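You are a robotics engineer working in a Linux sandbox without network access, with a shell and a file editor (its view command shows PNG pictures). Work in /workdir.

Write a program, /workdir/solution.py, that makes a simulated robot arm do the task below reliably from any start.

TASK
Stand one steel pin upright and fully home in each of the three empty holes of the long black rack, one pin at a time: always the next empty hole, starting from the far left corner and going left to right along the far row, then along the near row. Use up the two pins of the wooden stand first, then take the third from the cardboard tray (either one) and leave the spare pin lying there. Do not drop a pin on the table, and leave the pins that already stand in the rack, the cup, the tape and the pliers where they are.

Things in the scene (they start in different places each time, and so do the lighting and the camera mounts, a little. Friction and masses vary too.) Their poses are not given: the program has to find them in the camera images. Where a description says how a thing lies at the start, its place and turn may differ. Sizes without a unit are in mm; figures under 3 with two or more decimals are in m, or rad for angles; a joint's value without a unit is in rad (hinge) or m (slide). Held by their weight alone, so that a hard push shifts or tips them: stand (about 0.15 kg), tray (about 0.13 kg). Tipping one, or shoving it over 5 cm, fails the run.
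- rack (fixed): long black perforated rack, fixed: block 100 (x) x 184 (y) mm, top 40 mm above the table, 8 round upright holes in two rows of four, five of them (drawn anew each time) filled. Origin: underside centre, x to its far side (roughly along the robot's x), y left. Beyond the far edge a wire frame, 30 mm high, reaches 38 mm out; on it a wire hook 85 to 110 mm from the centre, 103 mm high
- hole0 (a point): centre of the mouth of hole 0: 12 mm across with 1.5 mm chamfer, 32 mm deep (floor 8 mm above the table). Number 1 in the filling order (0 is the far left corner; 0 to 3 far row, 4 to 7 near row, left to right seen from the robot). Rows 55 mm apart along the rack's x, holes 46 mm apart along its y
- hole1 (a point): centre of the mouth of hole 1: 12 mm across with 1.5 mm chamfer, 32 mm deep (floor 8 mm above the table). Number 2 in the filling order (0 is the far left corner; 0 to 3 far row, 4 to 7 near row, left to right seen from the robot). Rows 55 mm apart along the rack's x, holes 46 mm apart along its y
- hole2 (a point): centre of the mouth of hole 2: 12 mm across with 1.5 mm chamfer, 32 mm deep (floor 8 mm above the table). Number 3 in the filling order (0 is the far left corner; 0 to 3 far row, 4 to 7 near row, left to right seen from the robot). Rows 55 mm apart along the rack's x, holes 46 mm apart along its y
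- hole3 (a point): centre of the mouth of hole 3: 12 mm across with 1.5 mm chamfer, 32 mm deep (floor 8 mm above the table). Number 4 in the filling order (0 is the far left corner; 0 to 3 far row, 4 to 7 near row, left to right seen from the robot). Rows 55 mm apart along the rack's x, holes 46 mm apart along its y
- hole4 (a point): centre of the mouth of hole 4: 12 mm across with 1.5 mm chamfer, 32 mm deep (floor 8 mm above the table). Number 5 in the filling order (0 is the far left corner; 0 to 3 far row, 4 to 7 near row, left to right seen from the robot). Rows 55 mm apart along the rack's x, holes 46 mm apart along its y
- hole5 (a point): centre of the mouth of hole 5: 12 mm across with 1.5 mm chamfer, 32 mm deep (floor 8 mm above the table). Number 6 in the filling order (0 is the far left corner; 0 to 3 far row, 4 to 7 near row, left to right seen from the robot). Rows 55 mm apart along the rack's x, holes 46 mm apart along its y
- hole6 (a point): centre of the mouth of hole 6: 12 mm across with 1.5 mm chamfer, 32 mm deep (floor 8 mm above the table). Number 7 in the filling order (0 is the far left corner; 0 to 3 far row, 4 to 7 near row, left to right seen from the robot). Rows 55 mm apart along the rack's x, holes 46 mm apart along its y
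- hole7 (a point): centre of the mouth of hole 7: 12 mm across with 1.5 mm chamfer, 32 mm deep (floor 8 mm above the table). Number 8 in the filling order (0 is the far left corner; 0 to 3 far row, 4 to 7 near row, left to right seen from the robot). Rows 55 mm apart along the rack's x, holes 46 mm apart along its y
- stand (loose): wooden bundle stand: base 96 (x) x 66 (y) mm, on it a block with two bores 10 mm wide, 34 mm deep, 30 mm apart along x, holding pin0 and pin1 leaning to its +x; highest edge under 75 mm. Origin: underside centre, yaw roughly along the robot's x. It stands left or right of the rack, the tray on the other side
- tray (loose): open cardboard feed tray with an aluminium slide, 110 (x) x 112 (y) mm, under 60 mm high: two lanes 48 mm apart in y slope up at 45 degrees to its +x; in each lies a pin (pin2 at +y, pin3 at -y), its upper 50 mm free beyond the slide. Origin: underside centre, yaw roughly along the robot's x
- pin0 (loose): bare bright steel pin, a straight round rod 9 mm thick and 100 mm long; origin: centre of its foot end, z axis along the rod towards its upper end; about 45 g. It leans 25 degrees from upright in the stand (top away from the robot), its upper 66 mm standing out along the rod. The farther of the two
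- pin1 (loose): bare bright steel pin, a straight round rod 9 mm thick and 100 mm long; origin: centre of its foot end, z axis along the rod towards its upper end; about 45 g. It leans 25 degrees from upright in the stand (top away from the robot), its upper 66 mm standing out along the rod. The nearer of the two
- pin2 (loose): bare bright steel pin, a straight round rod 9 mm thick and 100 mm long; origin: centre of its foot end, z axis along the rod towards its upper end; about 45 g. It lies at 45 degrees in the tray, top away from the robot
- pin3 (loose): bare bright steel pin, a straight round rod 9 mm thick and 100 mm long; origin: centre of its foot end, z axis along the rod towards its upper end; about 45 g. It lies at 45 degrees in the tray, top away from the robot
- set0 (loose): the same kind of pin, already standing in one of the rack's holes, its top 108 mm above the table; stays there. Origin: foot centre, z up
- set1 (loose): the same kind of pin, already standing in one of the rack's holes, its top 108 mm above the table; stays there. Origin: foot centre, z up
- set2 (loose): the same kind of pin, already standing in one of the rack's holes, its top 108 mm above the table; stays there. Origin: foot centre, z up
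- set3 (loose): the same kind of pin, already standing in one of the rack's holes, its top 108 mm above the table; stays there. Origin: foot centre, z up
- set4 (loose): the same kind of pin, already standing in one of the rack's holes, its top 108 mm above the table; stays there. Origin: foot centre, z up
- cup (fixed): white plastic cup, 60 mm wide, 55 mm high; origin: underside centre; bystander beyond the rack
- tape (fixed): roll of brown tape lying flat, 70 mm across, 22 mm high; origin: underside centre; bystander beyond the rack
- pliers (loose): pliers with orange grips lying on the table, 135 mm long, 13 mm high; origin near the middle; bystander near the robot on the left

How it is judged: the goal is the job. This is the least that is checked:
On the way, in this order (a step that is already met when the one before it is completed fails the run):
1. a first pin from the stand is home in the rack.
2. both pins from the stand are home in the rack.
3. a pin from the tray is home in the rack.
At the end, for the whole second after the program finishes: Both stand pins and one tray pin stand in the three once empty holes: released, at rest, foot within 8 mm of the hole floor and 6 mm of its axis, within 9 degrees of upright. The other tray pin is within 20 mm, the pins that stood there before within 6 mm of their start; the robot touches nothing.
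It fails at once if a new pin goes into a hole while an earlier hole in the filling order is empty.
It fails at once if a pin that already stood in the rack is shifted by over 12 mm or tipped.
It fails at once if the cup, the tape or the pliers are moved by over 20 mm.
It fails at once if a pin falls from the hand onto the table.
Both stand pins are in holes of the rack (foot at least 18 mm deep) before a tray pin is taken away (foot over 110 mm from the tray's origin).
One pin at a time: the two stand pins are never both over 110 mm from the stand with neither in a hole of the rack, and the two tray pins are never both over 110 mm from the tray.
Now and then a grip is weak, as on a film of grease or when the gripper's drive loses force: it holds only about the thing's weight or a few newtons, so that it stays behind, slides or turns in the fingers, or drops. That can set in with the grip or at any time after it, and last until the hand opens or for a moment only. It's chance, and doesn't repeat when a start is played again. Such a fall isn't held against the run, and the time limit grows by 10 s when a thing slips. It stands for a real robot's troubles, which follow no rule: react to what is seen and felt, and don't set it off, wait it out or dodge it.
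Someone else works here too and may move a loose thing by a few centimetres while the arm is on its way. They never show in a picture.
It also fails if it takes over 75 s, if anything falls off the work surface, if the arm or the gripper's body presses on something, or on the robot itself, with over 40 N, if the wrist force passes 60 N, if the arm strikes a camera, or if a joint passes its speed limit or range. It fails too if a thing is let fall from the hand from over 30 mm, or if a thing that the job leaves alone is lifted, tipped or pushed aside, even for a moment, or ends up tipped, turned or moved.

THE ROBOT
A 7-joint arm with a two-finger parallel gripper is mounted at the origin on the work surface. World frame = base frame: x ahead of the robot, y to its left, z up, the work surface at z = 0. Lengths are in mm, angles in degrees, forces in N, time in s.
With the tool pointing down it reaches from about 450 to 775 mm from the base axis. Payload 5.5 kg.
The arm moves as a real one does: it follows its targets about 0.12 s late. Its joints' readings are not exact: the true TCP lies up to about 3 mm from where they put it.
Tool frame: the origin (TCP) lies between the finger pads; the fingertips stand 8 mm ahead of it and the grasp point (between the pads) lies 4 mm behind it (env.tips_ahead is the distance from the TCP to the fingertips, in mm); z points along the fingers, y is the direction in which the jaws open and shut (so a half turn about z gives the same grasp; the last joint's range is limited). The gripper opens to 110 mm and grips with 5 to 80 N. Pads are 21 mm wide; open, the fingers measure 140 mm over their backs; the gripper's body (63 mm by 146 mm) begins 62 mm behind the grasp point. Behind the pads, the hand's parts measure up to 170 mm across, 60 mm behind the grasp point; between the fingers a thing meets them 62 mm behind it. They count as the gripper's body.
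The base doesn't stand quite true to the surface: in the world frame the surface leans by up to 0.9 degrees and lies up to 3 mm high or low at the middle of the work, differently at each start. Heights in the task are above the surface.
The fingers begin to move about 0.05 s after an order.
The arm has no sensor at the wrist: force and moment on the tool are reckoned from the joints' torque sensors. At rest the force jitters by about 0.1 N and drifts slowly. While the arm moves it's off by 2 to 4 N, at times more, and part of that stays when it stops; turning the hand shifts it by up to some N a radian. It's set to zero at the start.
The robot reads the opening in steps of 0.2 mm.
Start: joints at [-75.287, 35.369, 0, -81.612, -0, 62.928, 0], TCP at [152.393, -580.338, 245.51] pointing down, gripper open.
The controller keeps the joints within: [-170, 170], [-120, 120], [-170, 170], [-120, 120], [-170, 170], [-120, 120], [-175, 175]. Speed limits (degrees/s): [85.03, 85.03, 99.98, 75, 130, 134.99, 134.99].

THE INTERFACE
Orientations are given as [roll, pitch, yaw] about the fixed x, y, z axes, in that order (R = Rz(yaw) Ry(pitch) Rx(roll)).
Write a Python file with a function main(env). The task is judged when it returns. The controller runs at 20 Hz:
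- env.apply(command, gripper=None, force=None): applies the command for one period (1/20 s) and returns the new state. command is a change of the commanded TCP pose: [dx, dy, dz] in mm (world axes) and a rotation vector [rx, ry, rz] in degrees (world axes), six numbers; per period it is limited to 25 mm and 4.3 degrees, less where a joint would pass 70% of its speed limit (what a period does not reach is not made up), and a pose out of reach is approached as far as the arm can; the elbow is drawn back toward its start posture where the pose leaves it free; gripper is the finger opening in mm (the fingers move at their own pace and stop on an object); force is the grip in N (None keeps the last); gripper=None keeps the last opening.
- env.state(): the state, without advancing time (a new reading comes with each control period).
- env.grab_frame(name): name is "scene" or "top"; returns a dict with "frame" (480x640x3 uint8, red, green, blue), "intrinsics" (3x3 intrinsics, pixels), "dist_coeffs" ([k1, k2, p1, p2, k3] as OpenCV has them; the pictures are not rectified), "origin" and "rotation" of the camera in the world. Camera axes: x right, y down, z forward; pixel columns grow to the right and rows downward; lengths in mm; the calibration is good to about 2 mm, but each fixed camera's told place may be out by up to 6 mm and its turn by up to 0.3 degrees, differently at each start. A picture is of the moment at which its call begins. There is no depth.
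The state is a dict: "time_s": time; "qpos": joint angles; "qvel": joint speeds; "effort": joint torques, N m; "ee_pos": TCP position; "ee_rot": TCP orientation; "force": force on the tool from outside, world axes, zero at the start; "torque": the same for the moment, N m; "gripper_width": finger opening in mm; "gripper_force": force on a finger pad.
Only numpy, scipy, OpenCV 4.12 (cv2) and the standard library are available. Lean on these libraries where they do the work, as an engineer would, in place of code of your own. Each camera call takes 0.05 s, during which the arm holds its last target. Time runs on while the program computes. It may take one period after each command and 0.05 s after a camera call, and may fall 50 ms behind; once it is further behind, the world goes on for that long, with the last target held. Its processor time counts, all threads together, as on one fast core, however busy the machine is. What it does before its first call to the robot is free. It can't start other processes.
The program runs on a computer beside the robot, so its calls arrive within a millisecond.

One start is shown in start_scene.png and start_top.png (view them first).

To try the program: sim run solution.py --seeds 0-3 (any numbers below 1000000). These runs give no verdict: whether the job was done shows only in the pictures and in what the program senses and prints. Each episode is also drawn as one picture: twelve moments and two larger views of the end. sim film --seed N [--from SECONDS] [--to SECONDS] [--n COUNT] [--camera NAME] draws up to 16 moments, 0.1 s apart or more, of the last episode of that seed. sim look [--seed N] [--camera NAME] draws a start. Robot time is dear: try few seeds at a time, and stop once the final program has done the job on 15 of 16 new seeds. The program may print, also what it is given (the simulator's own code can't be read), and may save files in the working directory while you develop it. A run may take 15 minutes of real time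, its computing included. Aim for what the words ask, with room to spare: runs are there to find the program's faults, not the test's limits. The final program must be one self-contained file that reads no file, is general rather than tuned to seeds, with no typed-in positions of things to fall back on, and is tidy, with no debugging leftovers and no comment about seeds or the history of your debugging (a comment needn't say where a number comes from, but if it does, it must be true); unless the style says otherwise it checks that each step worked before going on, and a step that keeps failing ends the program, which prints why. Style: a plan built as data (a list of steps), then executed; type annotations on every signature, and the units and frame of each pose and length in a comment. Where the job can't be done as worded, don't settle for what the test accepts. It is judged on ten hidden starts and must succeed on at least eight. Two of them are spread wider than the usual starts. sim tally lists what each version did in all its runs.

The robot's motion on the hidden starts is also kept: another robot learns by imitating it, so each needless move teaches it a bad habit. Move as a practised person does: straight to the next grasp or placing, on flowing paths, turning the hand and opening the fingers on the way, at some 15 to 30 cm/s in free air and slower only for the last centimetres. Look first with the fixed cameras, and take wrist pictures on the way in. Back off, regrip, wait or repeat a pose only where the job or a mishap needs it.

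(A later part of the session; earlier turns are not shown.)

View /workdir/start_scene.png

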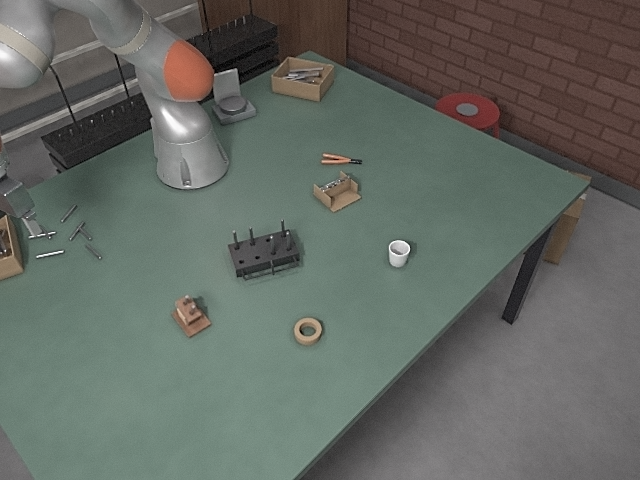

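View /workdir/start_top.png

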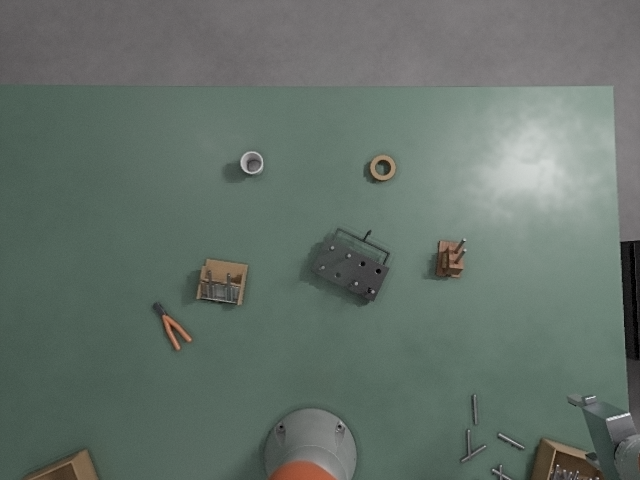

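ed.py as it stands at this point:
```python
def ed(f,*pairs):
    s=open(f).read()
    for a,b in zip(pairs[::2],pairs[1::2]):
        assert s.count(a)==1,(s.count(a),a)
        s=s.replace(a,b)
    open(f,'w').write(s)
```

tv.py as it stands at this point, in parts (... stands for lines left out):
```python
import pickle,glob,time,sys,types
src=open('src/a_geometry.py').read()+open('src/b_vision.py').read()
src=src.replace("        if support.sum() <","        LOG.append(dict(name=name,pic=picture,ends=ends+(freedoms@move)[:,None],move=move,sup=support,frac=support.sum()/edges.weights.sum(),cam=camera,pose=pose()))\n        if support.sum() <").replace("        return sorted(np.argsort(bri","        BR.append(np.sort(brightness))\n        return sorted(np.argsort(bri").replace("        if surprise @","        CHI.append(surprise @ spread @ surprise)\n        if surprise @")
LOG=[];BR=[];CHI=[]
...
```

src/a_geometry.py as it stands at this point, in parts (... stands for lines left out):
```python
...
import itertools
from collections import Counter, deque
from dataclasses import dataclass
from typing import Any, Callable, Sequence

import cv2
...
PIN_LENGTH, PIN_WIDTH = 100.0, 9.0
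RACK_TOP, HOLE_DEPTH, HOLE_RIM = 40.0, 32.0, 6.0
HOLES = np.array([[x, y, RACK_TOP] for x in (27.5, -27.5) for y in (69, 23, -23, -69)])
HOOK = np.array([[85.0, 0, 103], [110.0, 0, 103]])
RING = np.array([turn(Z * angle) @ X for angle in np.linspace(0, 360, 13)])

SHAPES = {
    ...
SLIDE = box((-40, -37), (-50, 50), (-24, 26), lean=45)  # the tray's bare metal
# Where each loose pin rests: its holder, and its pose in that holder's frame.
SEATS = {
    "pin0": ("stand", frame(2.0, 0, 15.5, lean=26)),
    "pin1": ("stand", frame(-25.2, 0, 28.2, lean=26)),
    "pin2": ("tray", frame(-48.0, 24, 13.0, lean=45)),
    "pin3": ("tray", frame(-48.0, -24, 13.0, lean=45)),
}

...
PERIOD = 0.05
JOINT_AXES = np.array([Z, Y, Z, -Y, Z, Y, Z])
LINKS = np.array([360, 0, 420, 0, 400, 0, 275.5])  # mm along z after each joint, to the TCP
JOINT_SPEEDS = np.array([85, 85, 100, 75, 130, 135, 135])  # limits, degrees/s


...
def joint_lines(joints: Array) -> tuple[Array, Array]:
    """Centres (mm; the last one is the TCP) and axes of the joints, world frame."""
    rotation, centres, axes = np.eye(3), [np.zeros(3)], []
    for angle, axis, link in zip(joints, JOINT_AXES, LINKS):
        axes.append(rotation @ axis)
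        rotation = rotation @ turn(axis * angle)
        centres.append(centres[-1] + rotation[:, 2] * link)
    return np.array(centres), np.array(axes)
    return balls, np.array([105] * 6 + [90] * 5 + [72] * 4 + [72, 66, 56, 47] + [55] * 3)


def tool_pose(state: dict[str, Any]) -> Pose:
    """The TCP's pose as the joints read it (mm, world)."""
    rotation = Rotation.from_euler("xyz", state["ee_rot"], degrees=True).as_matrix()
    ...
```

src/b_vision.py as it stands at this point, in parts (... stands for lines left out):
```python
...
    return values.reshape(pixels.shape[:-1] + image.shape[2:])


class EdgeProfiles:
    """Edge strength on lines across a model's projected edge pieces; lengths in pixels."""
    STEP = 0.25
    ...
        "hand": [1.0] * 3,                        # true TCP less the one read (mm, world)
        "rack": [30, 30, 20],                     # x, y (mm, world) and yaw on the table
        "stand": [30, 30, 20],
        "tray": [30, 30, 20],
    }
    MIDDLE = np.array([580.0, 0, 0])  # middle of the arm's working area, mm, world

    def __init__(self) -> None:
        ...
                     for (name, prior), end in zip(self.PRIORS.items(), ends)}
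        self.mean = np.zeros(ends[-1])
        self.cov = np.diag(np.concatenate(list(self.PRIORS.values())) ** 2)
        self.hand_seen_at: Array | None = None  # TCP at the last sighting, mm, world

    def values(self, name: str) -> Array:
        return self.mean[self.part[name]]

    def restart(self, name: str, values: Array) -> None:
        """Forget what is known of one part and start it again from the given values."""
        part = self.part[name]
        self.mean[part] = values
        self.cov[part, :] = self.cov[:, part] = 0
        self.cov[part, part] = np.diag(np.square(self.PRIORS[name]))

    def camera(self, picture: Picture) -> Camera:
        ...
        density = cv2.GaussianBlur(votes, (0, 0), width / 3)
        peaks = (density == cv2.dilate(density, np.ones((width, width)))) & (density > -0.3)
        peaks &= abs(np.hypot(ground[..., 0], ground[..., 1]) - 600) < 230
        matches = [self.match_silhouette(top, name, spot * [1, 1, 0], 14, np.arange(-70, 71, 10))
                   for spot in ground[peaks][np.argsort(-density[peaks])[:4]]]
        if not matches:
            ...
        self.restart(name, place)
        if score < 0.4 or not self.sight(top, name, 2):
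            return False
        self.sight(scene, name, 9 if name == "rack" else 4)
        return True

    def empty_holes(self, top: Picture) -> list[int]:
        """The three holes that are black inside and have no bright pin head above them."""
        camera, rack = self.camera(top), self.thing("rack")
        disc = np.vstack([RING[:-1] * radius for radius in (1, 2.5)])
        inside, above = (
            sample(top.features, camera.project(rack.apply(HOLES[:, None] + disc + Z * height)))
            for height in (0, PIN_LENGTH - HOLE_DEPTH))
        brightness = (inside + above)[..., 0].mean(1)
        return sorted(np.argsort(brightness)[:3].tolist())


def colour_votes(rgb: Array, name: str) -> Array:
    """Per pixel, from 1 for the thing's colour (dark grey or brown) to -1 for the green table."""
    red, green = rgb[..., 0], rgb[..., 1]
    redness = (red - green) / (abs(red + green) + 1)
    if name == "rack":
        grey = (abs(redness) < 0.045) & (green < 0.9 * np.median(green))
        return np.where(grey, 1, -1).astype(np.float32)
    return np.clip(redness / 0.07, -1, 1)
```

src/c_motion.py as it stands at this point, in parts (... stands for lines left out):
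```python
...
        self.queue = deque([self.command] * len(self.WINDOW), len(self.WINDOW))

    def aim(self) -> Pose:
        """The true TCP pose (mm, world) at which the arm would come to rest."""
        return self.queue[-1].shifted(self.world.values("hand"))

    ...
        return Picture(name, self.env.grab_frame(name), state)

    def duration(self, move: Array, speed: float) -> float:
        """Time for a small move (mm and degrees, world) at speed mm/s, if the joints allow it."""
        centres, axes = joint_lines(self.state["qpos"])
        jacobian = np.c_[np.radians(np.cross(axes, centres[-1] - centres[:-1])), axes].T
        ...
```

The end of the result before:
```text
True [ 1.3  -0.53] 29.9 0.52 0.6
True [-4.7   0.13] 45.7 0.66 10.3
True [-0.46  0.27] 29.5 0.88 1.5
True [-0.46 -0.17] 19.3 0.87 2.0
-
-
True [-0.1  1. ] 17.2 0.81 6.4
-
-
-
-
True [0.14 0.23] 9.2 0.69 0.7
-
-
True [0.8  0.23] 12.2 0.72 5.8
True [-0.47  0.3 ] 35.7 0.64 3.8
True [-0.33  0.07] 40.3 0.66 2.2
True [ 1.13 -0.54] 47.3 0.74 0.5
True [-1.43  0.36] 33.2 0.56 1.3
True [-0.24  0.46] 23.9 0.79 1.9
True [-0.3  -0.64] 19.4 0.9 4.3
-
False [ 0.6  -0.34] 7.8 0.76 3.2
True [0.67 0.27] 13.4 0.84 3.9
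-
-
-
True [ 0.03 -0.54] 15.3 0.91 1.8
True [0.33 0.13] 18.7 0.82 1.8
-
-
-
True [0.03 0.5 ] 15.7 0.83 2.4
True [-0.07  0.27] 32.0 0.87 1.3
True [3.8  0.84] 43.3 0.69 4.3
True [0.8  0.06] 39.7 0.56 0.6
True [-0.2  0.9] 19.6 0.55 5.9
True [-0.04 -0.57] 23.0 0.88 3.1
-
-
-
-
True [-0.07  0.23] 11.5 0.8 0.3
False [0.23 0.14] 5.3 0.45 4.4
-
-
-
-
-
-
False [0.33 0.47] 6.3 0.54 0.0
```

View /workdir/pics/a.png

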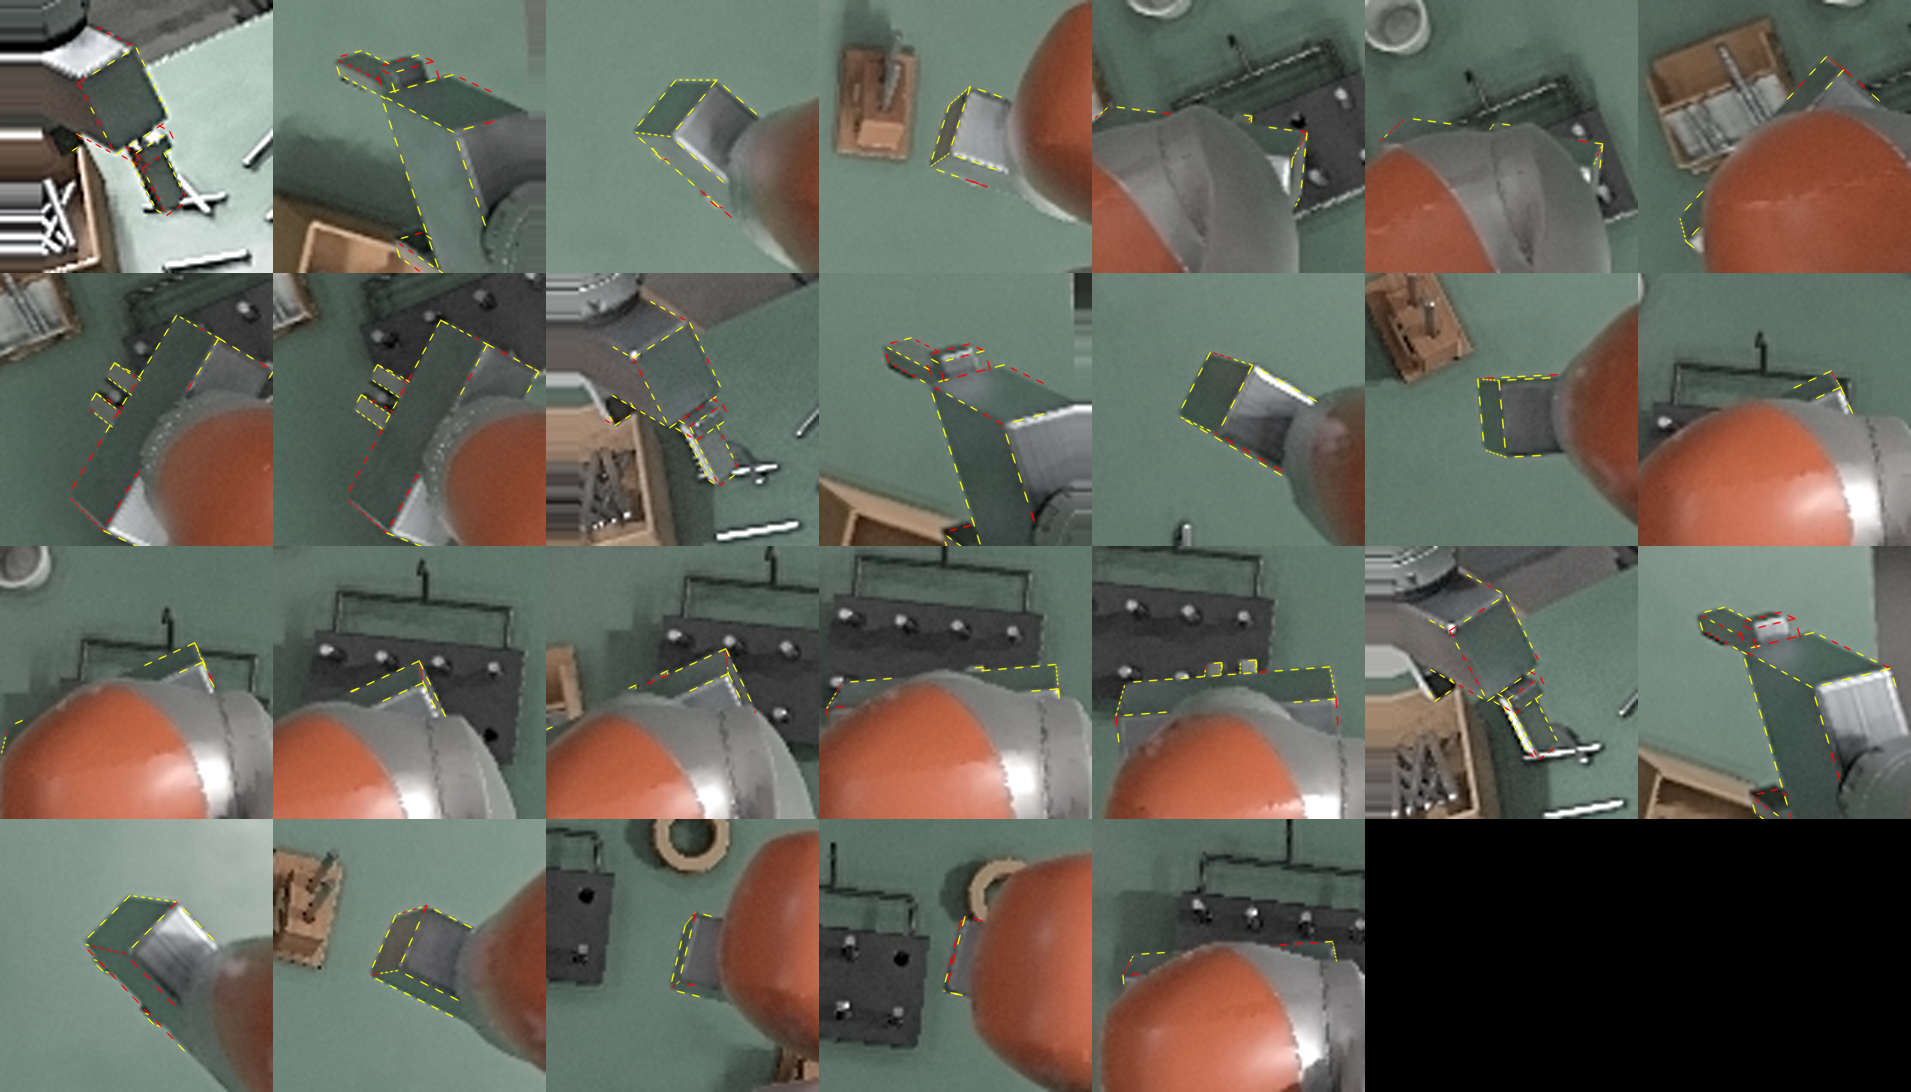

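```bash
cd /workdir; export OMP_NUM_THREADS=1; python3 - <<'E'
from ed import ed
ed('src/a_geometry.py',
"frame(2.0, 0, 15.5,","frame(2.8, 0, 17.1,","frame(-25.2, 0, 28.2,","frame(-24.4, 0, 29.8,",
"frame(-48.0, 24, 13.0,","frame(-47.0, 24, 14.0,","frame(-48.0, -24, 13.0,","frame(-47.0, -24, 14.0,",
"HOOK = np.array([[85.0, 0, 103], [110.0, 0, 103]])\n","""WIRES = np.vstack([np.linspace([88, -80, 30], [88, 80, 30], 17),  # the rack's frame and hook
                   np.linspace([88, 0, 30], [88, 0, 103], 8), [[100, 0, 103], [110, 0, 103]]])
""",
'''def grid(''','''def angle(first: Array, second: Array) -> float:
    """Degrees between two vectors."""
    return float(np.degrees(np.arccos(np.clip(unit(first) @ unit(second), -1, 1))))


def heading(vector: Array) -> float:
    """Degrees about z from the x axis to a vector."""
    return float(np.degrees(np.arctan2(vector[1], vector[0])))


def grid(''',
"turn(Z * angle) @ X for angle in","turn(Z * yaw) @ X for yaw in",
"for angle, axis, link in","for joint, axis, link in","turn(axis * angle)","turn(axis * joint)",
"JOINT_SPEEDS =","SHOULDER = LINKS[0] * Z  # mm, world\nWRIST = -LINKS[6] * Z    # mm, tool frame\nJOINT_SPEEDS =",
'''def tool_pose(''','''def posture(tool: Pose) -> tuple[float, float, float]:
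    """Shoulder-to-wrist span (mm), and the wrist's bend and spin, for a TCP pose (world)."""
    upper, lower = LINKS[2], LINKS[4]
    to_wrist = tool.apply(WRIST) - SHOULDER
    span = float(np.linalg.norm(to_wrist))
    cosine = np.clip((span ** 2 + lower ** 2 - upper ** 2) / (2 * span * lower), -1, 1)
    forearm = frame(yaw=heading(to_wrist), lean=angle(to_wrist, Z) + np.degrees(np.arccos(cosine)))
    local = forearm.r.T @ tool.r
    spin = heading(np.array([local[0, 0] + local[1, 1], local[1, 0] - local[0, 1]]))
    return span, angle(local[:, 2], Z), spin


def tool_pose(''')
ed('src/b_vision.py',
'''class EdgeProfiles:''','''def rod_contrast(picture: Picture, before: Picture, pixels: Array) -> Array:
    """0 to 1 for each point of lines of pixels: how clearly a new pin-wide stripe runs there."""
    across = 3 * unit(pixels[:, -1:] - pixels[:, :1])[..., ::-1] * [1, -1]
    spots = pixels[:, :, None] + across[:, :, None] * np.array([[-1], [-0.3], [0], [0.3], [1]])
    now = sample(picture.features, spots)
    contrasts = [np.linalg.norm(colours[:, :, 1:4] - colours[:, :, [side]], axis=3).mean(2)
                 for colours in (now, now - sample(before.features, spots)) for side in (0, 4)]
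    contrast = np.maximum(np.min(contrasts, 0) - 3, 0)
    return contrast / (contrast + 12)


class EdgeProfiles:''',
'''        "tray": [30, 30, 20],
''','''        "tray": [30, 30, 20],
        "swing": [0.8],                           # the pin's turn between the pads
''',
'''TCP at the last sighting, mm, world
''','''TCP at the last sighting, mm, world
        self.seen_by: dict[str, set[str]] = {}  # cameras that have had a look since a restart
''',
'''        self.mean[part] = values
''','''        self.mean[part] = values
        self.seen_by[name] = set()
''',
'''        matches = [self''','''        for other in self.seen_by:
            peaks &= np.linalg.norm(ground - self.thing(other).p, axis=2) > 80
        matches = [self''',
'''        self.sight(scene, name, 9 if name == "rack" else 4)
        return True
''','''        self.sight(scene, name, 9 if name == "rack" else 4)
        self.seen_by[name] = {"top", "scene"}
        return True

    def track(self, picture: Picture, name: str) -> bool:
        """Keep up with a loose thing; True if it has been moved."""
        place, points = self.values(name).copy(), SHAPES[name].pieces[:, 0]
        if self.behind_robot(picture, self.thing(name).apply(points)).mean() > 0.45:
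            return False
        staying, _ = self.match_silhouette(picture, name, place, 1, np.zeros(1))
        score, place = self.match_silhouette(picture, name, place, 28, np.arange(-24, 25, 8))
        moved = score > max(0.35, staying + 0.06)
        if moved:
            self.restart(name, self.match_silhouette(picture, name, place, 3, np.arange(-6, 7, 2))[1])
        if picture.name not in self.seen_by[name] and self.sight(picture, name, 2):
            self.seen_by[name].add(picture.name)
        return moved
''',
'''        return sorted(np.argsort(brightness)[:3].tolist())
''','''        return sorted(np.argsort(brightness)[:3].tolist())

    def pin_stands(self, top: Picture, hole: int) -> bool | None:
        """Whether a pin's bright head shows over a hole; None if the robot is in the way."""
        camera, rack = self.camera(top), self.thing("rack")
        head = HOLES[hole] + Z * (PIN_LENGTH - HOLE_DEPTH)
        if self.behind_robot(top, rack.apply(head + 20 * RING)).any():
            return None
        play = np.arange(-8, 9, 2)
        spots = head + grid(play, play, np.zeros(1))[:, None] + 2 * RING
        brightness = sample(top.rgb, camera.project(rack.apply(spots)))[..., 0].mean(1).max()
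        bare = np.linspace([0, -80, RACK_TOP], [0, 80, RACK_TOP], 30)
        bare_rack = np.percentile(sample(top.rgb, camera.project(rack.apply(bare)))[:, 0], 25)
        return bool(brightness > 1.6 * bare_rack)

    def see_held_pin(self, picture: Picture, before: Picture, pivot: Pose,
                     length: float) -> tuple[bool, float] | None:
        """Measure the swing of a pin that stuck out length mm from the pivot (mm, tool frame).

        Returns whether it has slipped round and by how many mm it has slid out, or None if the
        picture doesn't tell.
        """
        camera, hand = self.camera(picture), self.hand(picture.state)
        eye = hand.inverse().apply(camera.pose.p)
        if abs(unit(eye)[1]) < 0.2:
            return None
        swings = self.values("swing") + np.arange(-60, 61) * abs(np.arange(-60, 61)) ** 0.5 / 8
        rays = -np.c_[np.sin(np.radians(swings)), 0 * swings, np.cos(np.radians(swings))]

        def contrast(points: Array) -> Array:
            return rod_contrast(picture, before, camera.project(hand.apply(points)))

        points = pivot.apply(rays[:, None] * np.linspace(25, length - 4, 14)[:, None])
        boxes = hand_shape(picture.state["gripper_width"]).boxes
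        free = ~behind_boxes(points.reshape(-1, 3), eye, boxes, 4).reshape(points.shape[:2])
        scores = (contrast(points) * free).sum(1) / np.maximum(free.sum(1), 7)
        best = int(scores.argmax())
        if scores[best] < 0.35 or self.behind_arm(picture, hand.apply(points[best, -4:])).any():
            return None

        foot, upper, beside = camera.project(hand.apply(pivot.apply(
            length * np.array([rays[best], rays[best] / 2, turn(Y) @ rays[best]]))))
        pixels_per_degree = abs(np.linalg.det([unit(foot - upper), beside - foot]))
        noise = np.array([[(0.5 / pixels_per_degree) ** 2]])
        slipped = scores[len(swings) // 2] < 0.6 * scores[best]
        if slipped:
            self.cov[self.part["swing"], self.part["swing"]] = 30 ** 2
        slopes = np.eye(len(self.mean))[self.part["swing"]]
        self.update(swings[best] - self.values("swing"), slopes, noise)
        beyond = np.arange(0, 30, 1.5)
        trail = contrast(pivot.apply(rays[best] * (length + beyond)[None, :, None]))[0]
        return bool(slipped), float(beyond[np.argmax(np.cumsum(trail - 0.6 * scores[best]))])

    def find_lying_pin(self, pictures: Sequence[Picture], firsts: Sequence[Picture]) -> Pose | None:
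        """World pose of a pin that lies on the table in the top and scene pictures, if any."""
        top, table = pictures[0], self.table().shifted(Z * PIN_WIDTH / 2)
        xs, ys = np.arange(200, 860, 2.5), np.arange(-620, 620, 2.5)
        ground = grid(xs, ys, np.zeros(1)).reshape(len(xs), len(ys), 3)
        change = np.linalg.norm(top.features - firsts[0].features, axis=2)
        thin = cv2.morphologyEx(change, cv2.MORPH_TOPHAT, np.ones((9, 9)))
        marks = sample(thin, self.camera(top).project(table.apply(ground))) > 14
        strokes = cv2.HoughLinesP(marks.astype(np.uint8), 1, np.pi / 90, 20, None, 22, 3)
        if strokes is None:
            return None

        def scores(places: Array, view: int) -> Array:
            yaws = np.radians(places[:, 2])
            axes = np.c_[np.cos(yaws), np.sin(yaws), 0 * yaws][:, None]
            points = table.apply(places[:, None] * [1, 1, 0] + axes * np.arange(-48, 49, 4)[:, None])
            picture = pictures[view]
            free = ~self.behind_robot(picture, points.reshape(-1, 3)).reshape(points.shape[:2])
            pixels = self.camera(picture).project(points)
            return (rod_contrast(picture, firsts[view], pixels) * free).mean(1)

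        ends = ground[strokes[:, 0, 1::2], strokes[:, 0, ::2]]
        places = np.array([[*pair.mean(0)[:2], heading(pair[1] - pair[0])] for pair in ends])
        found = []
        for place in places[np.argsort(-scores(places, 0))[:3]]:
            for size in (2, 1, 0.4):
                nudges = size * grid(np.arange(-9, 10, 3), np.arange(-1, 2), np.arange(-2, 3, 2))
                near = place + nudges @ turn(Z * place[2]).T
                support = np.sqrt(scores(near, 0) * scores(near, 1))
                place = near[support.argmax()]
            found.append((support.max(), place))
        score, (x, y, yaw) = max(found, key=lambda match: match[0])
        pose = table @ frame(x, y, yaw=yaw, lean=90) @ frame(z=-PIN_LENGTH / 2)
        return pose if score > 0.35 else None
''')
E
cat > src/c_motion.py <<'E'
# ------------------------------------------------------------------------------------- motion

Goal = Callable[[], Pose]       # a TCP pose (mm, world) that pictures may still refine
Path = Callable[[float], Pose]  # share of the way, 0 to 1 -> TCP pose (mm, world)

TRAVEL_SPEED, NEAR_SPEED, TOUCH_SPEED = 270.0, 110.0, 18.0  # mm/s
GRIP_FORCE = 30.0


def moved(pose: Pose, move: Array) -> Pose:
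    """A pose after a shift (mm) and a turn (degrees), both in its parent's axes."""
    return Pose(pose.p + move[:3], turn(move[3:]) @ pose.r)


def line(start: Pose, goal: Goal) -> Path:
    """The straight path from a TCP pose (mm, world) to the goal."""
    return lambda share: moved(start, twist(start, goal()) * share)


def arch(start: Pose, goal: Goal, height: float) -> Path:
    """A curve round the base that bows up towards a height (mm, world) and arrives from above."""
    def path(share: float) -> Pose:
        end, rest, across = goal(), 1 - share, share ** 2 * (3 - 2 * share)
        outward = turn(Z * np.interp(across, [0, 1], [heading(start.p), heading(end.p)])) @ X
        radius = np.interp(across, [0, 1], [np.hypot(*start.p[:2]), np.hypot(*end.p[:2])])
        z = rest ** 3 * start.p[2] + 3 * rest * share * height + share ** 3 * end.p[2]
        pose = Pose(outward * radius + Z * z, turn(twist(start, end)[3:] * across) @ start.r)
        cramped = max(0.0, 422 - np.linalg.norm(pose.apply(WRIST) - SHOULDER))  # elbow's limit
        return pose.shifted(outward * cramped)
    return path


class Arm:
    """Moves the TCP through a smoothing window, so that each path flows into the next."""
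    WINDOW = np.hanning(9)[1:-1] / 4
    LAG = np.array([0.96, 0.68, 0.31, 0.12, 0.04, 0.02])  # share of the last moves still to come
    TURN_SPEED = 55.0  # degrees/s
    JOINT_SHARE = 0.5  # of the joints' speed limits

    def __init__(self, env: Any, world: World) -> None:
        self.env, self.world = env, world
        self.state = env.state()
        self.opening: float | None = None     # mm
        self.command = tool_pose(self.state)  # the controller's target (mm, world)
        self.queue = deque([self.command] * len(self.WINDOW), len(self.WINDOW))
        self.sent = deque([np.zeros(6)] * len(self.LAG), len(self.LAG))  # newest first
        self.free_force = np.array(self.state["force"])  # the reading with nothing touched

    def pose(self) -> Pose:
        """The true TCP pose now (mm, world)."""
        return self.world.hand(self.state)

    def aim(self) -> Pose:
        """The true TCP pose (mm, world) at which the arm would come to rest."""
        return self.queue[-1].shifted(self.world.values("hand"))

    def push(self) -> Array:
        """The force of a contact on the hand (N, world axes)."""
        return self.state["force"] - self.free_force

    def head_for(self, pose: Pose) -> None:
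        """Enter the true TCP pose (mm, world) for this period into the smoothing window."""
        self.queue.append(pose.shifted(-self.world.values("hand")))

    def advance(self, stride: float = 1) -> None:
        """Move for one period; a stride over 1 runs ahead, to bridge the pause of a picture."""
        move = stride * self.WINDOW @ [twist(self.command, queued) for queued in self.queue]
        self.state = self.env.apply(move, gripper=self.opening, force=GRIP_FORCE)
        self.sent.appendleft(move)
        self.command = moved(self.command, move)
        if np.linalg.norm(self.push()) < 4:  # whatever the controller cut short is made up later
            lost = twist(self.command, tool_pose(self.state)) + self.LAG @ self.sent
            self.command = moved(self.command, 0.2 * lost)

    def look(self, camera: str) -> Picture:
        state = self.env.state()
        self.sent.appendleft(np.zeros(6))
        return Picture(camera, self.env.grab_frame(camera), state)

    def hold(self, periods: int) -> None:
        for _ in range(periods):
            self.head_for(self.aim())
            self.advance()

    def settle(self) -> None:
        """Let the arm arrive at its aim."""
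        for _ in range(20):
            if np.linalg.norm(twist(self.pose(), self.aim())) < 1:
                break
            self.hold(1)

    def halt(self, give: float = 0) -> None:
        """Stop at once, giving way to the contact by give mm."""
        self.queue.extend([tool_pose(self.state).shifted(give * unit(self.push()))] * len(self.queue))
        self.advance()

    def duration(self, move: Array, speed: float) -> float:
        """Time for a small move (mm and degrees, world) at speed mm/s, if the joints allow it."""
        centres, axes = joint_lines(self.state["qpos"])
        jacobian = np.c_[np.radians(np.cross(axes, centres[-1] - centres[:-1])), axes].T
        joints = abs(np.linalg.pinv(jacobian) @ move) / (JOINT_SPEEDS * self.JOINT_SHARE)
        return max(np.linalg.norm(move[:3]) / speed, np.linalg.norm(move[3:]) / self.TURN_SPEED,
                   joints.max(), 1e-6)

    def walk(self, path: Path, speed: float) -> Iterator[Pose]:
        """The path's TCP poses (mm, world), one per period, at speed mm/s even if it shifts."""
        share, behind = 0.0, False
        while share < 1 or behind:
            if not behind:
                pace = self.duration(twist(path(share * 0.98), path(share * 0.98 + 0.02)), speed)
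                share = min(1.0, share + 0.02 * PERIOD / pace)
            move = twist(self.aim(), path(share))
            periods = self.duration(move, speed) / PERIOD
            behind = periods > 1.6
            yield moved(self.aim(), move / periods if behind else move)


E
cat > src/d_job.py <<'E'
# ------------------------------------------------------------------------------------ the job

PICK_OPENING, RELEASE_OPENING = 36.0, 26.0  # mm
HOVER = 45.0       # mm above a grasp, where the fingertips are clear of the pin
DRAW = 42.0        # mm along the rod, which frees it from its holder
CARRY_END = 70.0   # mm of the foot above the hole's mouth when the descent begins
MAX_MISHAPS = 3    # per step


class Mishap(Exception):
    """A step went wrong; the pin's transfer goes on from the action resume, if there is one."""

    def __init__(self, reason: str, resume: str | None) -> None:
        super().__init__(reason)
        self.resume = resume


@dataclass(frozen=True)
class Step:
    action: str  # a method of Job
    pin: str     # a key of SEATS
    hole: int    # an index of HOLES


@dataclass(frozen=True)
class Grip:
    """One way to hold a pin."""
    slant: float           # degrees between the fingers and the rod
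    length: float          # mm of rod from the foot to the pads
    on_pad: Sequence[float] = (0, 0, -5)  # where the rod crosses the pads, mm, tool frame
    spin: float = 0        # 0 or 180 degrees about the tool's z

    def pivot(self) -> Pose:
        """The pin's axes where it crosses the pads (mm, tool frame)."""
        return frame(yaw=self.spin) @ frame(*self.on_pad, lean=self.slant - 180)

    def tool(self, swing: float = 0) -> Pose:
        """The TCP's pose in the pin's frame (mm), once the pin has swung between the pads."""
        return (self.pivot() @ frame(lean=swing) @ frame(z=-self.length)).inverse()


# The more the hand slants, the higher it grips, so that it stays above the rack's other pins.
SEAT_GRIPS = [Grip(15, 80), Grip(25, 80), Grip(30, 80), Grip(35, 81), Grip(45, 87)]
# A pin on the table is taken with the pads' lowest corners.
TABLE_GRIPS = [Grip(45, 88, (-8, 0, 5.5), spin) for spin in (0, 180)]


class Job:
    """The actions that the plan's steps name. Each raises Mishap unless it worked."""

    def __init__(self, env: Any) -> None:
        self.world = World()
        self.arm = Arm(env, self.world)
        self.firsts = [self.arm.look("top"), self.arm.look("scene")]
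        self.backdrop = self.firsts[1]  # the scene before the held pin came into it
        self.filled: list[int] = []     # holes with a pin in them, the newest last
        self.lying: Pose | None = None  # the pin, if it has fallen on the table (mm, world)
        self.grip = SEAT_GRIPS[0]
        self.place_yaw = 0.0            # of the pin's frame over the hole, rack frame
        self.holding = False
        self.slipped = False            # the pin has turned between the pads
        self.slid = 0.0                 # mm by which it seems to have slid out of them
        self.cameras = itertools.cycle(("scene", "top", "scene"))
        self.periods = itertools.count()

    # Where things are: all poses in mm, world frame.

    def survey(self) -> list[int]:
        """Find the things in the first pictures; returns the empty holes in filling order."""
        top, scene = self.firsts
        for name in ("rack", "stand", "tray"):
            if not self.world.discover(top, scene, name):
                raise Mishap(f"the {name} is not to be seen", None)
        self.world.sight_hand(scene)
        self.world.sight_hand(top)
        empty = self.world.empty_holes(top)
        self.filled = [hole for hole in range(len(HOLES)) if hole not in empty]
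        return empty

    def source(self, pin: str) -> Pose:
        """The pin where it waits."""
        holder, seat = SEATS[pin]
        return self.lying or self.world.thing(holder) @ seat

    def over_source(self, pin: str, height: float) -> Goal:
        """The TCP, height mm above the grasp."""
        return lambda: (self.source(pin) @ self.grip.tool()).shifted(Z * height)

    def over_hole(self, hole: int, offset: Array) -> Goal:
        """The TCP, with the pin upright and its foot at offset (mm, rack frame) from the mouth."""
        return lambda: (self.world.thing("rack") @ frame(*HOLES[hole] + offset, yaw=self.place_yaw)
                        @ self.grip.tool(self.world.values("swing")[0]))

    def fits(self, tool: Pose, opening: float) -> bool:
        """Whether the hand, at a TCP pose and opening, is clear of rack, set pins and holders."""
        pins = np.vstack([HOLES[self.filled] + Z * height for height in (17, 34, 51, 66)])
        points = [self.world.thing("rack").apply(np.vstack([pins, WIRES]))]
        points += [self.world.thing(name).apply(SHAPES[name].pieces[:, 0]) for name in SHAPES]
        local = tool.inverse().apply(np.vstack(points))
        return not any((abs(local - part.centre.p) < part.half + 6).all(1).any()
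                       for part in hand_shape(opening).boxes)

    def choose_grip(self, step: Step) -> None:
        """Take the grip and the heading at the rack that turn the hand least, within reach."""
        top, scene = (picture.told.pose.p for picture in self.firsts)

        def strain(tool: Pose) -> float:
            span, bend, spin = posture(tool)
            if not 422 < span < 795 or bend > 114 or abs(spin) > 140:
                return np.inf
            return max(0, 455 - span, span - 750) + max(0, 20 - bend) + 0.3 * abs(spin)

        def blindness(tool: Pose) -> float:
            back = -tool.r[:, 2]
            return (3 * max(0, 30 - angle(back, top - tool.p))
                    + max(0, 45 - angle(back, scene - tool.p))
                    + 2 * max(0, 22 - abs(90 - angle(tool.r[:, 1], scene - tool.p))))

        sources, grips = [self.source(step.pin)], SEAT_GRIPS
        if self.lying:
            sources.append(self.lying @ Pose(Z * PIN_LENGTH, turn(180 * X)))
            grips = TABLE_GRIPS
        floor = self.world.thing("rack") @ frame(*HOLES[step.hole] - Z * HOLE_DEPTH)
        options = []
        for source, grip in itertools.product(sources, grips):
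            tool = grip.tool()
            pick = source @ tool
            cost = strain(pick) + 0.5 * np.linalg.norm(twist(self.arm.aim(), pick)[3:])
            for yaw in range(int(grip.spin) - 120, int(grip.spin) + 121, 12):
                place = floor @ frame(yaw=yaw) @ tool
                turning = np.linalg.norm(twist(pick, place)[3:])
                options.append((cost + turning + strain(place) + blindness(place), source, grip, yaw))
        for cost, source, grip, yaw in sorted(options, key=lambda option: option[0]):
            if (cost < np.inf and self.fits(source @ grip.tool(), RELEASE_OPENING)
                    and self.fits(floor @ frame(yaw=yaw) @ grip.tool(), RELEASE_OPENING)):
                self.grip, self.place_yaw = grip, yaw
                self.lying = source if self.lying else None
                return
        raise Mishap("the hand can't get at the pin", None)

    # Moving, watching and feeling.

    def travel(self, path: Path, speed: float, see: Callable[[Picture], None] | None = None) -> None:
        """Follow a path through free air at speed mm/s, handing pictures to see on the way."""
        arm, picture_due = self.arm, False
        for pose in arm.walk(path, speed):
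            arm.head_for(pose)
            if see and picture_due:
                picture, picture_due = arm.look(next(self.cameras)), False
                self.world.sight_hand(picture)
                see(picture)
                continue
            picture_due = see is not None and next(self.periods) % 4 == 3
            arm.advance(1.4 if picture_due else 1)
            if np.linalg.norm(arm.push()) > 16:
                arm.halt(give=3)
                raise Mishap("the hand met something", "carry" if self.holding else "find")
            arm.free_force += 0.15 * arm.push()
            self.check_grip()

    def touch(self, goal: Goal, speed: float, force: float) -> Array | None:
        """Move straight at speed mm/s until force N is felt; returns that push (world axes)."""
        arm = self.arm
        for pose in arm.walk(line(arm.aim(), goal), speed):
            arm.head_for(pose)
            arm.advance()
            self.check_grip()
            push = arm.push()
            if np.linalg.norm(push) > force:
                arm.halt(give=0.7)
                return push
        return None

    def rise(self, height: float) -> None:
        """Go straight up until the TCP is at least at a height (mm, world)."""
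        start = self.arm.aim()
        if start.p[2] < height:
            self.travel(line(start, lambda: start.shifted(Z * (height - start.p[2]))), 160)

    def check_grip(self) -> None:
        if self.holding and self.arm.state["gripper_width"] < PIN_WIDTH - 4:
            self.holding = False
            raise Mishap("the pin slipped out of the fingers", "find")

    def watch_pin(self, picture: Picture) -> None:
        if picture.name == "scene":
            seen = self.world.see_held_pin(picture, self.backdrop, self.grip.pivot(),
                                           self.grip.length)
            if seen:
                self.slipped, self.slid = self.slipped or seen[0], seen[1]

    # The actions.

    def reach(self, step: Step) -> None:
        """Bring the open fingers round the pin, following its holder if that is moved."""
        holder = SEATS[step.pin][0]

        def follow(picture: Picture) -> None:
            self.world.track(picture, holder)

        def insist(picture: Picture) -> None:
            if self.world.track(picture, holder):
                self.rise(hover().p[2])
                raise Mishap(f"the {holder} was moved", "reach")

        self.choose_grip(step)
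        self.arm.opening = RELEASE_OPENING if self.lying else PICK_OPENING
        start, hover = self.arm.aim(), self.over_source(step.pin, 120 if self.lying else HOVER)
        way = np.linalg.norm(hover().p[:2] - start.p[:2])
        self.travel(arch(start, hover, min(185, hover().p[2] + way)), TRAVEL_SPEED, follow)
        if self.lying:
            self.travel(line(self.arm.aim(), self.over_source(step.pin, 10)), NEAR_SPEED)
            if self.touch(self.over_source(step.pin, -12), TOUCH_SPEED, 5) is None:
                raise Mishap("the table is not where it was seen", "find")
        else:
            self.travel(line(self.arm.aim(), self.over_source(step.pin, 0)), NEAR_SPEED, insist)
        self.arm.settle()

    def grasp(self, step: Step) -> None:
        """Close the fingers, which must stop on something as thick as a pin."""
        self.arm.opening = 0
        self.arm.hold(3)
        self.backdrop = self.arm.look("scene")
        for _ in range(10):
            width = self.arm.state["gripper_width"]
            self.arm.hold(1)
            if abs(self.arm.state["gripper_width"] - width) < 0.5:
                break
        if abs(self.arm.state["gripper_width"] - PIN_WIDTH) > 2.5:
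            self.arm.opening = RELEASE_OPENING
            raise Mishap(f"the fingers closed to {width:.1f} mm, not on {step.pin}", "find")
        self.world.restart("swing", np.zeros(1))
        self.holding, self.slipped, self.slid = True, False, 0.0

    def lift(self, step: Step) -> None:
        """Draw the pin out of its holder along its own axis, or raise it from the table."""
        if self.lying:
            self.rise(140)
            return
        start, axis = self.arm.aim(), self.source(step.pin).r[:, 2]
        self.travel(line(start, lambda: start.shifted(axis * DRAW)), NEAR_SPEED)

    def carry(self, step: Step) -> None:
        """Take the pin over the others to its hole, turning it upright on the way."""
        def above() -> Pose:
            return self.over_hole(step.hole, Z * (CARRY_END + self.slid + 25 * self.slipped))()

        start = self.arm.aim()
        way = np.linalg.norm(above().p[:2] - start.p[:2])
        self.travel(arch(start, above, above().p[2] + min(70, way)), TRAVEL_SPEED, self.watch_pin)
        for _ in range(4):
            if not self.slipped:
                break
            self.arm.settle()
            self.slipped = False
            self.watch_pin(self.arm.look("scene"))
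            self.travel(line(self.arm.aim(), above), NEAR_SPEED)

    def insert(self, step: Step) -> None:
        """Lower the pin until it is felt on the hole's floor; feel for the hole if it is missed."""
        arm, rack = self.arm, self.world.thing("rack")
        offset = np.zeros(3)  # of the foot from the hole's axis, mm, rack frame
        search = iter(4 * RING[[4, 10, 1, 7, 6, 0, 2, 8]])

        def foot_at(height: float) -> Goal:
            return self.over_hole(step.hole, offset + Z * height)

        def depth() -> float:
            return float((foot_at(0)().p - arm.pose().p) @ rack.r[:, 2])

        def watch(picture: Picture) -> None:
            self.watch_pin(picture)
            if self.slipped:
                raise Mishap("the pin turned in the fingers", "carry")

        self.slipped = False
        self.travel(line(arm.aim(), foot_at(7 + self.slid)), NEAR_SPEED, watch)
        for _ in range(10):
            push = self.touch(foot_at(-4), 1.4 * TOUCH_SPEED, 9)
            if push is None:
                push = self.touch(foot_at(min(-5, 4 + self.slid - HOLE_DEPTH)), 60, 9)
            if push is None:
                push = self.touch(foot_at(-HOLE_DEPTH - 10), TOUCH_SPEED, 6)
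            if push is None:
                self.check_in_hole()
            if push is None or depth() > 8:
                return
            sideways = push @ rack.r * [1, 1, 0]
            clear = 3 - min(depth(), 0)
            self.touch(foot_at(clear), 60, 55)
            on_chamfer = np.linalg.norm(sideways) > max(1.8, 0.15 * push[2])
            offset = offset + 1.8 * unit(sideways) if on_chamfer else next(search, np.zeros(3))
            print(f"{step.pin} met the rim of hole {step.hole}; trying {offset[:2].round(1)} mm off")
            self.touch(foot_at(clear), 60, 55)
            arm.settle()
        raise Mishap("the pin doesn't find the hole", "carry")

    def check_in_hole(self) -> None:
        """A weak grip slides along the pin instead of feeling the floor: feel for the wall."""
        start, width = self.arm.pose(), self.arm.state["gripper_width"]
        self.arm.halt()
        push = self.touch(lambda: start.shifted(9 * start.r[:, 1]), TOUCH_SPEED, 6)
        pried_open = self.arm.state["gripper_width"] > width + 0.3
        self.touch(lambda: start, 60, 55)
        self.arm.settle()
        if push is None and not pried_open:
            raise Mishap("the hole is not felt round the pin", "carry")

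    def release(self, step: Step) -> None:
        """Let go of the pin and come up clear of it."""
        self.holding, self.lying = False, None
        self.arm.opening = RELEASE_OPENING
        self.arm.hold(2)
        if self.arm.state["gripper_width"] < PIN_WIDTH + 3:
            raise Mishap("the fingers don't open", "release")
        self.filled.append(step.hole)
        self.rise(135)

    def find(self, step: Step) -> None:
        """Look for a lost pin, with the arm out of the cameras' way if need be."""
        self.arm.opening = RELEASE_OPENING
        self.rise(150)
        start = self.arm.aim()
        away = -40 if start.p[1] < self.world.thing("rack").p[1] else 40
        for swing in (0, away, -away):
            if swing:
                aside = frame(yaw=heading(start.p) + swing) @ frame(520, 0, 220, lean=180)
                self.travel(arch(self.arm.aim(), lambda: aside, 220), TRAVEL_SPEED)
            self.arm.settle()
            self.lying = self.resting_pin()
            for camera in ("top", "scene"):
                self.world.track(self.arm.look(camera), SEATS[step.pin][0])
            if self.lying:
                return
            if self.world.pin_stands(self.arm.look("top"), step.hole):
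                raise Mishap("it fell home by itself", "release")

    def resting_pin(self) -> Pose | None:
        """A pin on the table (mm, world), once it has stopped rolling."""
        last = None
        for _ in range(12):
            pictures = [self.arm.look("top"), self.arm.look("scene")]
            pin = self.world.find_lying_pin(pictures, self.firsts)
            if pin is None:
                break
            middle = pin.apply(Z * PIN_LENGTH / 2)
            if last is not None and np.linalg.norm(middle - last) < 2.5:
                break
            last = middle
            self.arm.hold(4)
        return pin

    def finish(self, step: Step) -> None:
        """Come to rest clear of the rack and see that no hole in view has lost its pin."""
        self.rise(165)
        self.arm.settle()
        top = self.arm.look("top")
        missing = [hole for hole in self.filled if self.world.pin_stands(top, hole) is False]
        if missing:
            raise Mishap(f"no pin shows in holes {missing}", None)


TRANSFER = ["find", "reach", "grasp", "lift", "carry", "insert", "release"]


def transfer(pin: str, hole: int, first: str = "reach") -> list[Step]:
    """The steps that take one pin to one hole, from the action first on."""
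    return [Step(action, pin, hole) for action in TRANSFER[TRANSFER.index(first):]]


def make_plan(job: Job, holes: Sequence[int]) -> list[Step]:
    """The stand's upper pin, its lower one, then the tray pin that is nearer to the rack."""
    rack = job.world.thing("rack").p
    third = min(("pin2", "pin3"), key=lambda pin: np.linalg.norm(job.source(pin).p - rack))
    plan = [step for pin, hole in zip(("pin1", "pin0", third), holes) for step in transfer(pin, hole)]
    return plan + [Step("finish", third, holes[-1])]


def execute(job: Job, plan: Sequence[Step]) -> None:
    """Run the steps; after a mishap, the rest of that pin's transfer is planned anew."""
    todo, mishaps = list(plan), Counter[Step]()
    while todo:
        step = todo.pop(0)
        try:
            getattr(job, step.action)(step)
        except Mishap as mishap:
            mishaps[step] += 1
            report = f"{step.action} ({step.pin}, hole {step.hole}): {mishap}"
            if mishap.resume is None or mishaps[step] > MAX_MISHAPS:
                raise Mishap(report, None) from mishap
            print(report)
            later = [other for other in todo if other.pin != step.pin or other.action == "finish"]
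            todo = transfer(step.pin, step.hole, mishap.resume) + later


def main(env: Any) -> None:
    cv2.setNumThreads(1)
    job = Job(env)
    try:
        execute(job, make_plan(job, job.survey()))
        print("Done: three pins are home.")
    except Mishap as mishap:
        job.arm.settle()
        print(f"Stopped: {mishap}")
E
python3 - <<'E'
from ed import ed
ed('src/a_geometry.py',"Any, Callable, Sequence","Any, Callable, Iterator, Sequence")
ed('src/d_job.py','''            self.holding = False
            raise Mishap("the pin slipped out''','''            self.holding = False
            if not self.lying and np.linalg.norm(self.arm.pose().p - self.grasped_at) < DRAW + 12:
                self.arm.opening = PICK_OPENING
                raise Mishap("the pin stayed behind", "reach")
            raise Mishap("the pin slipped out''',
'''        self.holding = False
        self.slipped = False  ''','''        self.holding = False
        self.grasped_at = np.zeros(3)   # the TCP when the fingers closed (mm, world)
        self.slipped = False  ''',
'''        self.world.restart("swing"''','''        self.grasped_at = self.arm.pose().p
        self.world.restart("swing"''')
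E
cat > src/y_trace.py <<'E'

np.set_printoptions(suppress=True,linewidth=200,precision=1)
_sw=[]
def _wrap(cls,name,after):
    f=getattr(cls,name)
    def g(self,*a,**k):
        r=f(self,*a,**k);after(self,r,*a);return r
    setattr(cls,name,g)
def _held(w,r,p,b,pivot,length):
    ENV.note(kind='held',mean=w.mean.copy(),pivot=pivot,length=length,r=r);_sw.append('-' if r is None else '%s%.1f/%d'%('!'*r[0],w.values('swing')[0],r[1]))
_wrap(World,'see_held_pin',_held)
_wrap(World,'track',lambda w,r,p,n:r and print(' MOVED',n,p.name,round(p.state['time_s'],1),w.values(n)))
_wrap(World,'find_lying_pin',lambda w,r,*a:print(' lying',r and (r.p,r.r[:,2])))
_wrap(Job,'survey',lambda j,r:print(r,*[j.world.values(k) for k in SHAPES]))
def _touch(j,r,*a): j._push=r
_wrap(Job,'touch',_touch)
_wrap(Job,'check_in_hole',lambda *a:print(' WALL felt'))
def _ins(j,r,s):
    print(' %.1f'%j.arm.state['time_s'],s.pin,j.grip.slant,j.place_yaw,'depth %.1f'%(j.over_hole(s.hole,0*Z)().p-j.arm.pose().p)[2],j._push,' '.join(_sw));_sw.clear()
_wrap(Job,'insert',_ins)
_wrap(Job,'release',lambda j,r,s:ENV.note(kind='rel',mean=j.world.mean.copy()))
_m0=main
def main(env):
    _m0(env)
    for _ in range(6): env.apply(np.zeros(6))
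    env.grab_frame('top');env.grab_frame('scene')
E
cat > mk.sh <<'E'
cat src/{a_geometry,b_vision,c_motion,d_job}.py > solution.py
cat solution.py $1 src/{y_trace,z_log}.py > dev.py
E
bash mk.sh; sim run dev.py --seeds 1-4
```

```text
seed 1: stopped at 38.84 s: the program stopped with an error, or used up its computing time (38.84 s, 0.59 s of it while the program computed)
  peaks (forces smoothed over 0.04 s; joint_speed as a share of its limit): {'wrist_N': 29.4, 'joint_speed': 0.68}
  printed:
    Traceback (most recent call last):
      File "/workdir/dev.py", line 1190, in main
        f='data/r_%d.pkl'%(time.time_ns()//10**5%10**10);print(f);pickle.dump(L,open(f,'wb'))
                                                                  ~~~~~~~~~~~^^^^^^^^^^^^^^^^
    OSError: [Errno 27] File too large
    [1, 2, 4] [559.4 125.9  21.2] [617.  346.6  20.7] [ 599.6 -171.1   -7.3]
    carry (pin1, hole 1): the pin slipped out of the fingers
     lying None
     lying None
     lying (array([572.3, 312.9,   6.7]), array([0.9, 0.5, 0. ]))
     lying None
    carry (pin1, hole 1): the pin stayed behind
     20.9 pin1 35 -36 depth 38.0 [-1.1 -1.5 13.8] !-22.5/6 !-20.5/0 - -1.1/0 -1.5/0 -1.2/0 -1.0/0
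     29.2 pin0 35 -36 depth 37.1 [-2.9  2.4 24. ] - -1.0/0 -0.6/0 -0.0/6 0.5/6
     37.4 pin3 45 48 depth 33.9 [ 0.5 -1.  15.4] 0.0/0 0.0/28 0.1/0 0.1/0 0.0/0 0.3/0 0.4/0 0.1/1
    Done: three pins are home.
    data/r_2147023672.pkl
seed 2: ran (26.72 s, 0.42 s of it while the program computed)
  peaks (forces smoothed over 0.04 s; joint_speed as a share of its limit): {'wrist_N': 19.61, 'joint_speed': 0.67}
  printed:
    [1, 3, 5] [653.   43.7  -5.2] [565.5 278.8   8.1] [ 506.6 -236.7  -12.1]
     9.2 pin1 45 0 depth 35.6 [-1.4  0.3 17.1] !-2.8/1 -2.1/1 -0.9/3 -0.2/3 -0.0/3 0.5/1 1.1/0
     16.7 pin0 45 0 depth 34.2 [-0.9 -0.3 10.2] - -0.8/0 -0.6/7 -0.3/12 -0.1/9
     24.0 pin3 45 24 depth 30.2 [-1.   0.3  8.1] 0.0/12 0.0/3 -0.4/6 -0.3/7 -0.3/6
    Done: three pins are home.
    data/r_2146350085.pkl
seed 3: ran (30.62 s, 0.42 s of it while the program computed)
  peaks (forces smoothed over 0.04 s; joint_speed as a share of its limit): {'wrist_N': 26.43, 'joint_speed': 0.67}
  printed:
    [0, 2, 6] [467.2 -14.5  13.4] [584.9 378.6  14.9] [ 653.3 -213.7   11.6]
     9.8 pin1 45 60 depth 38.2 [-0.5 -0.1 10.6] !13.8/0 13.8/9 !-9.9/4 -10.2/6 -11.0/1 -11.2/4 -11.3/4
     18.1 pin0 45 48 depth 36.3 [-0.8 -1.7 15.3] 1.3/7 0.6/4 0.6/1 0.6/28 0.5/0
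     27.8 pin3 45 60 depth 35.5 [-1.  -1.8 20.8] -1.4/12 -1.4/1 -1.2/1 -1.0/1 -1.0/1 -0.8/1 -0.7/1 -0.7/3 -0.6/1
    Done: three pins are home.
    data/r_2146319965.pkl
seed 4: ran (26.15 s, 0.4 s of it while the program computed)
  peaks (forces smoothed over 0.04 s; joint_speed as a share of its limit): {'wrist_N': 21.04, 'joint_speed': 0.68}
  printed:
    [1, 3, 6] [603.4  53.3 -29.3] [498.4 296.8   6.9] [ 619.4 -241.2  -18.2]
     WALL felt
     8.4 pin1 45 24 depth 37.6 None - - 0.2/6 0.6/0 0.1/0 0.9/0
     16.1 pin0 35 24 depth 35.6 [-2.2 -0.1 17.5] - - -0.3/1 -0.2/1 -0.3/0 0.0/3
     23.4 pin3 35 72 depth 33.9 [-1.7 -1.  16.8] 0.0/1 0.0/28 -0.4/3 -0.2/3 -0.2/1
    Done: three pins are home.
    data/r_2146159400.pkl
seed 1 drawn, picture: /workdir/pics/film_36_1.png
seed 2 drawn, picture: /workdir/pics/film_36_2.png
seed 3 drawn, picture: /workdir/pics/film_36_3.png
seed 4 drawn, picture: /workdir/pics/film_36_4.png
4 run
```

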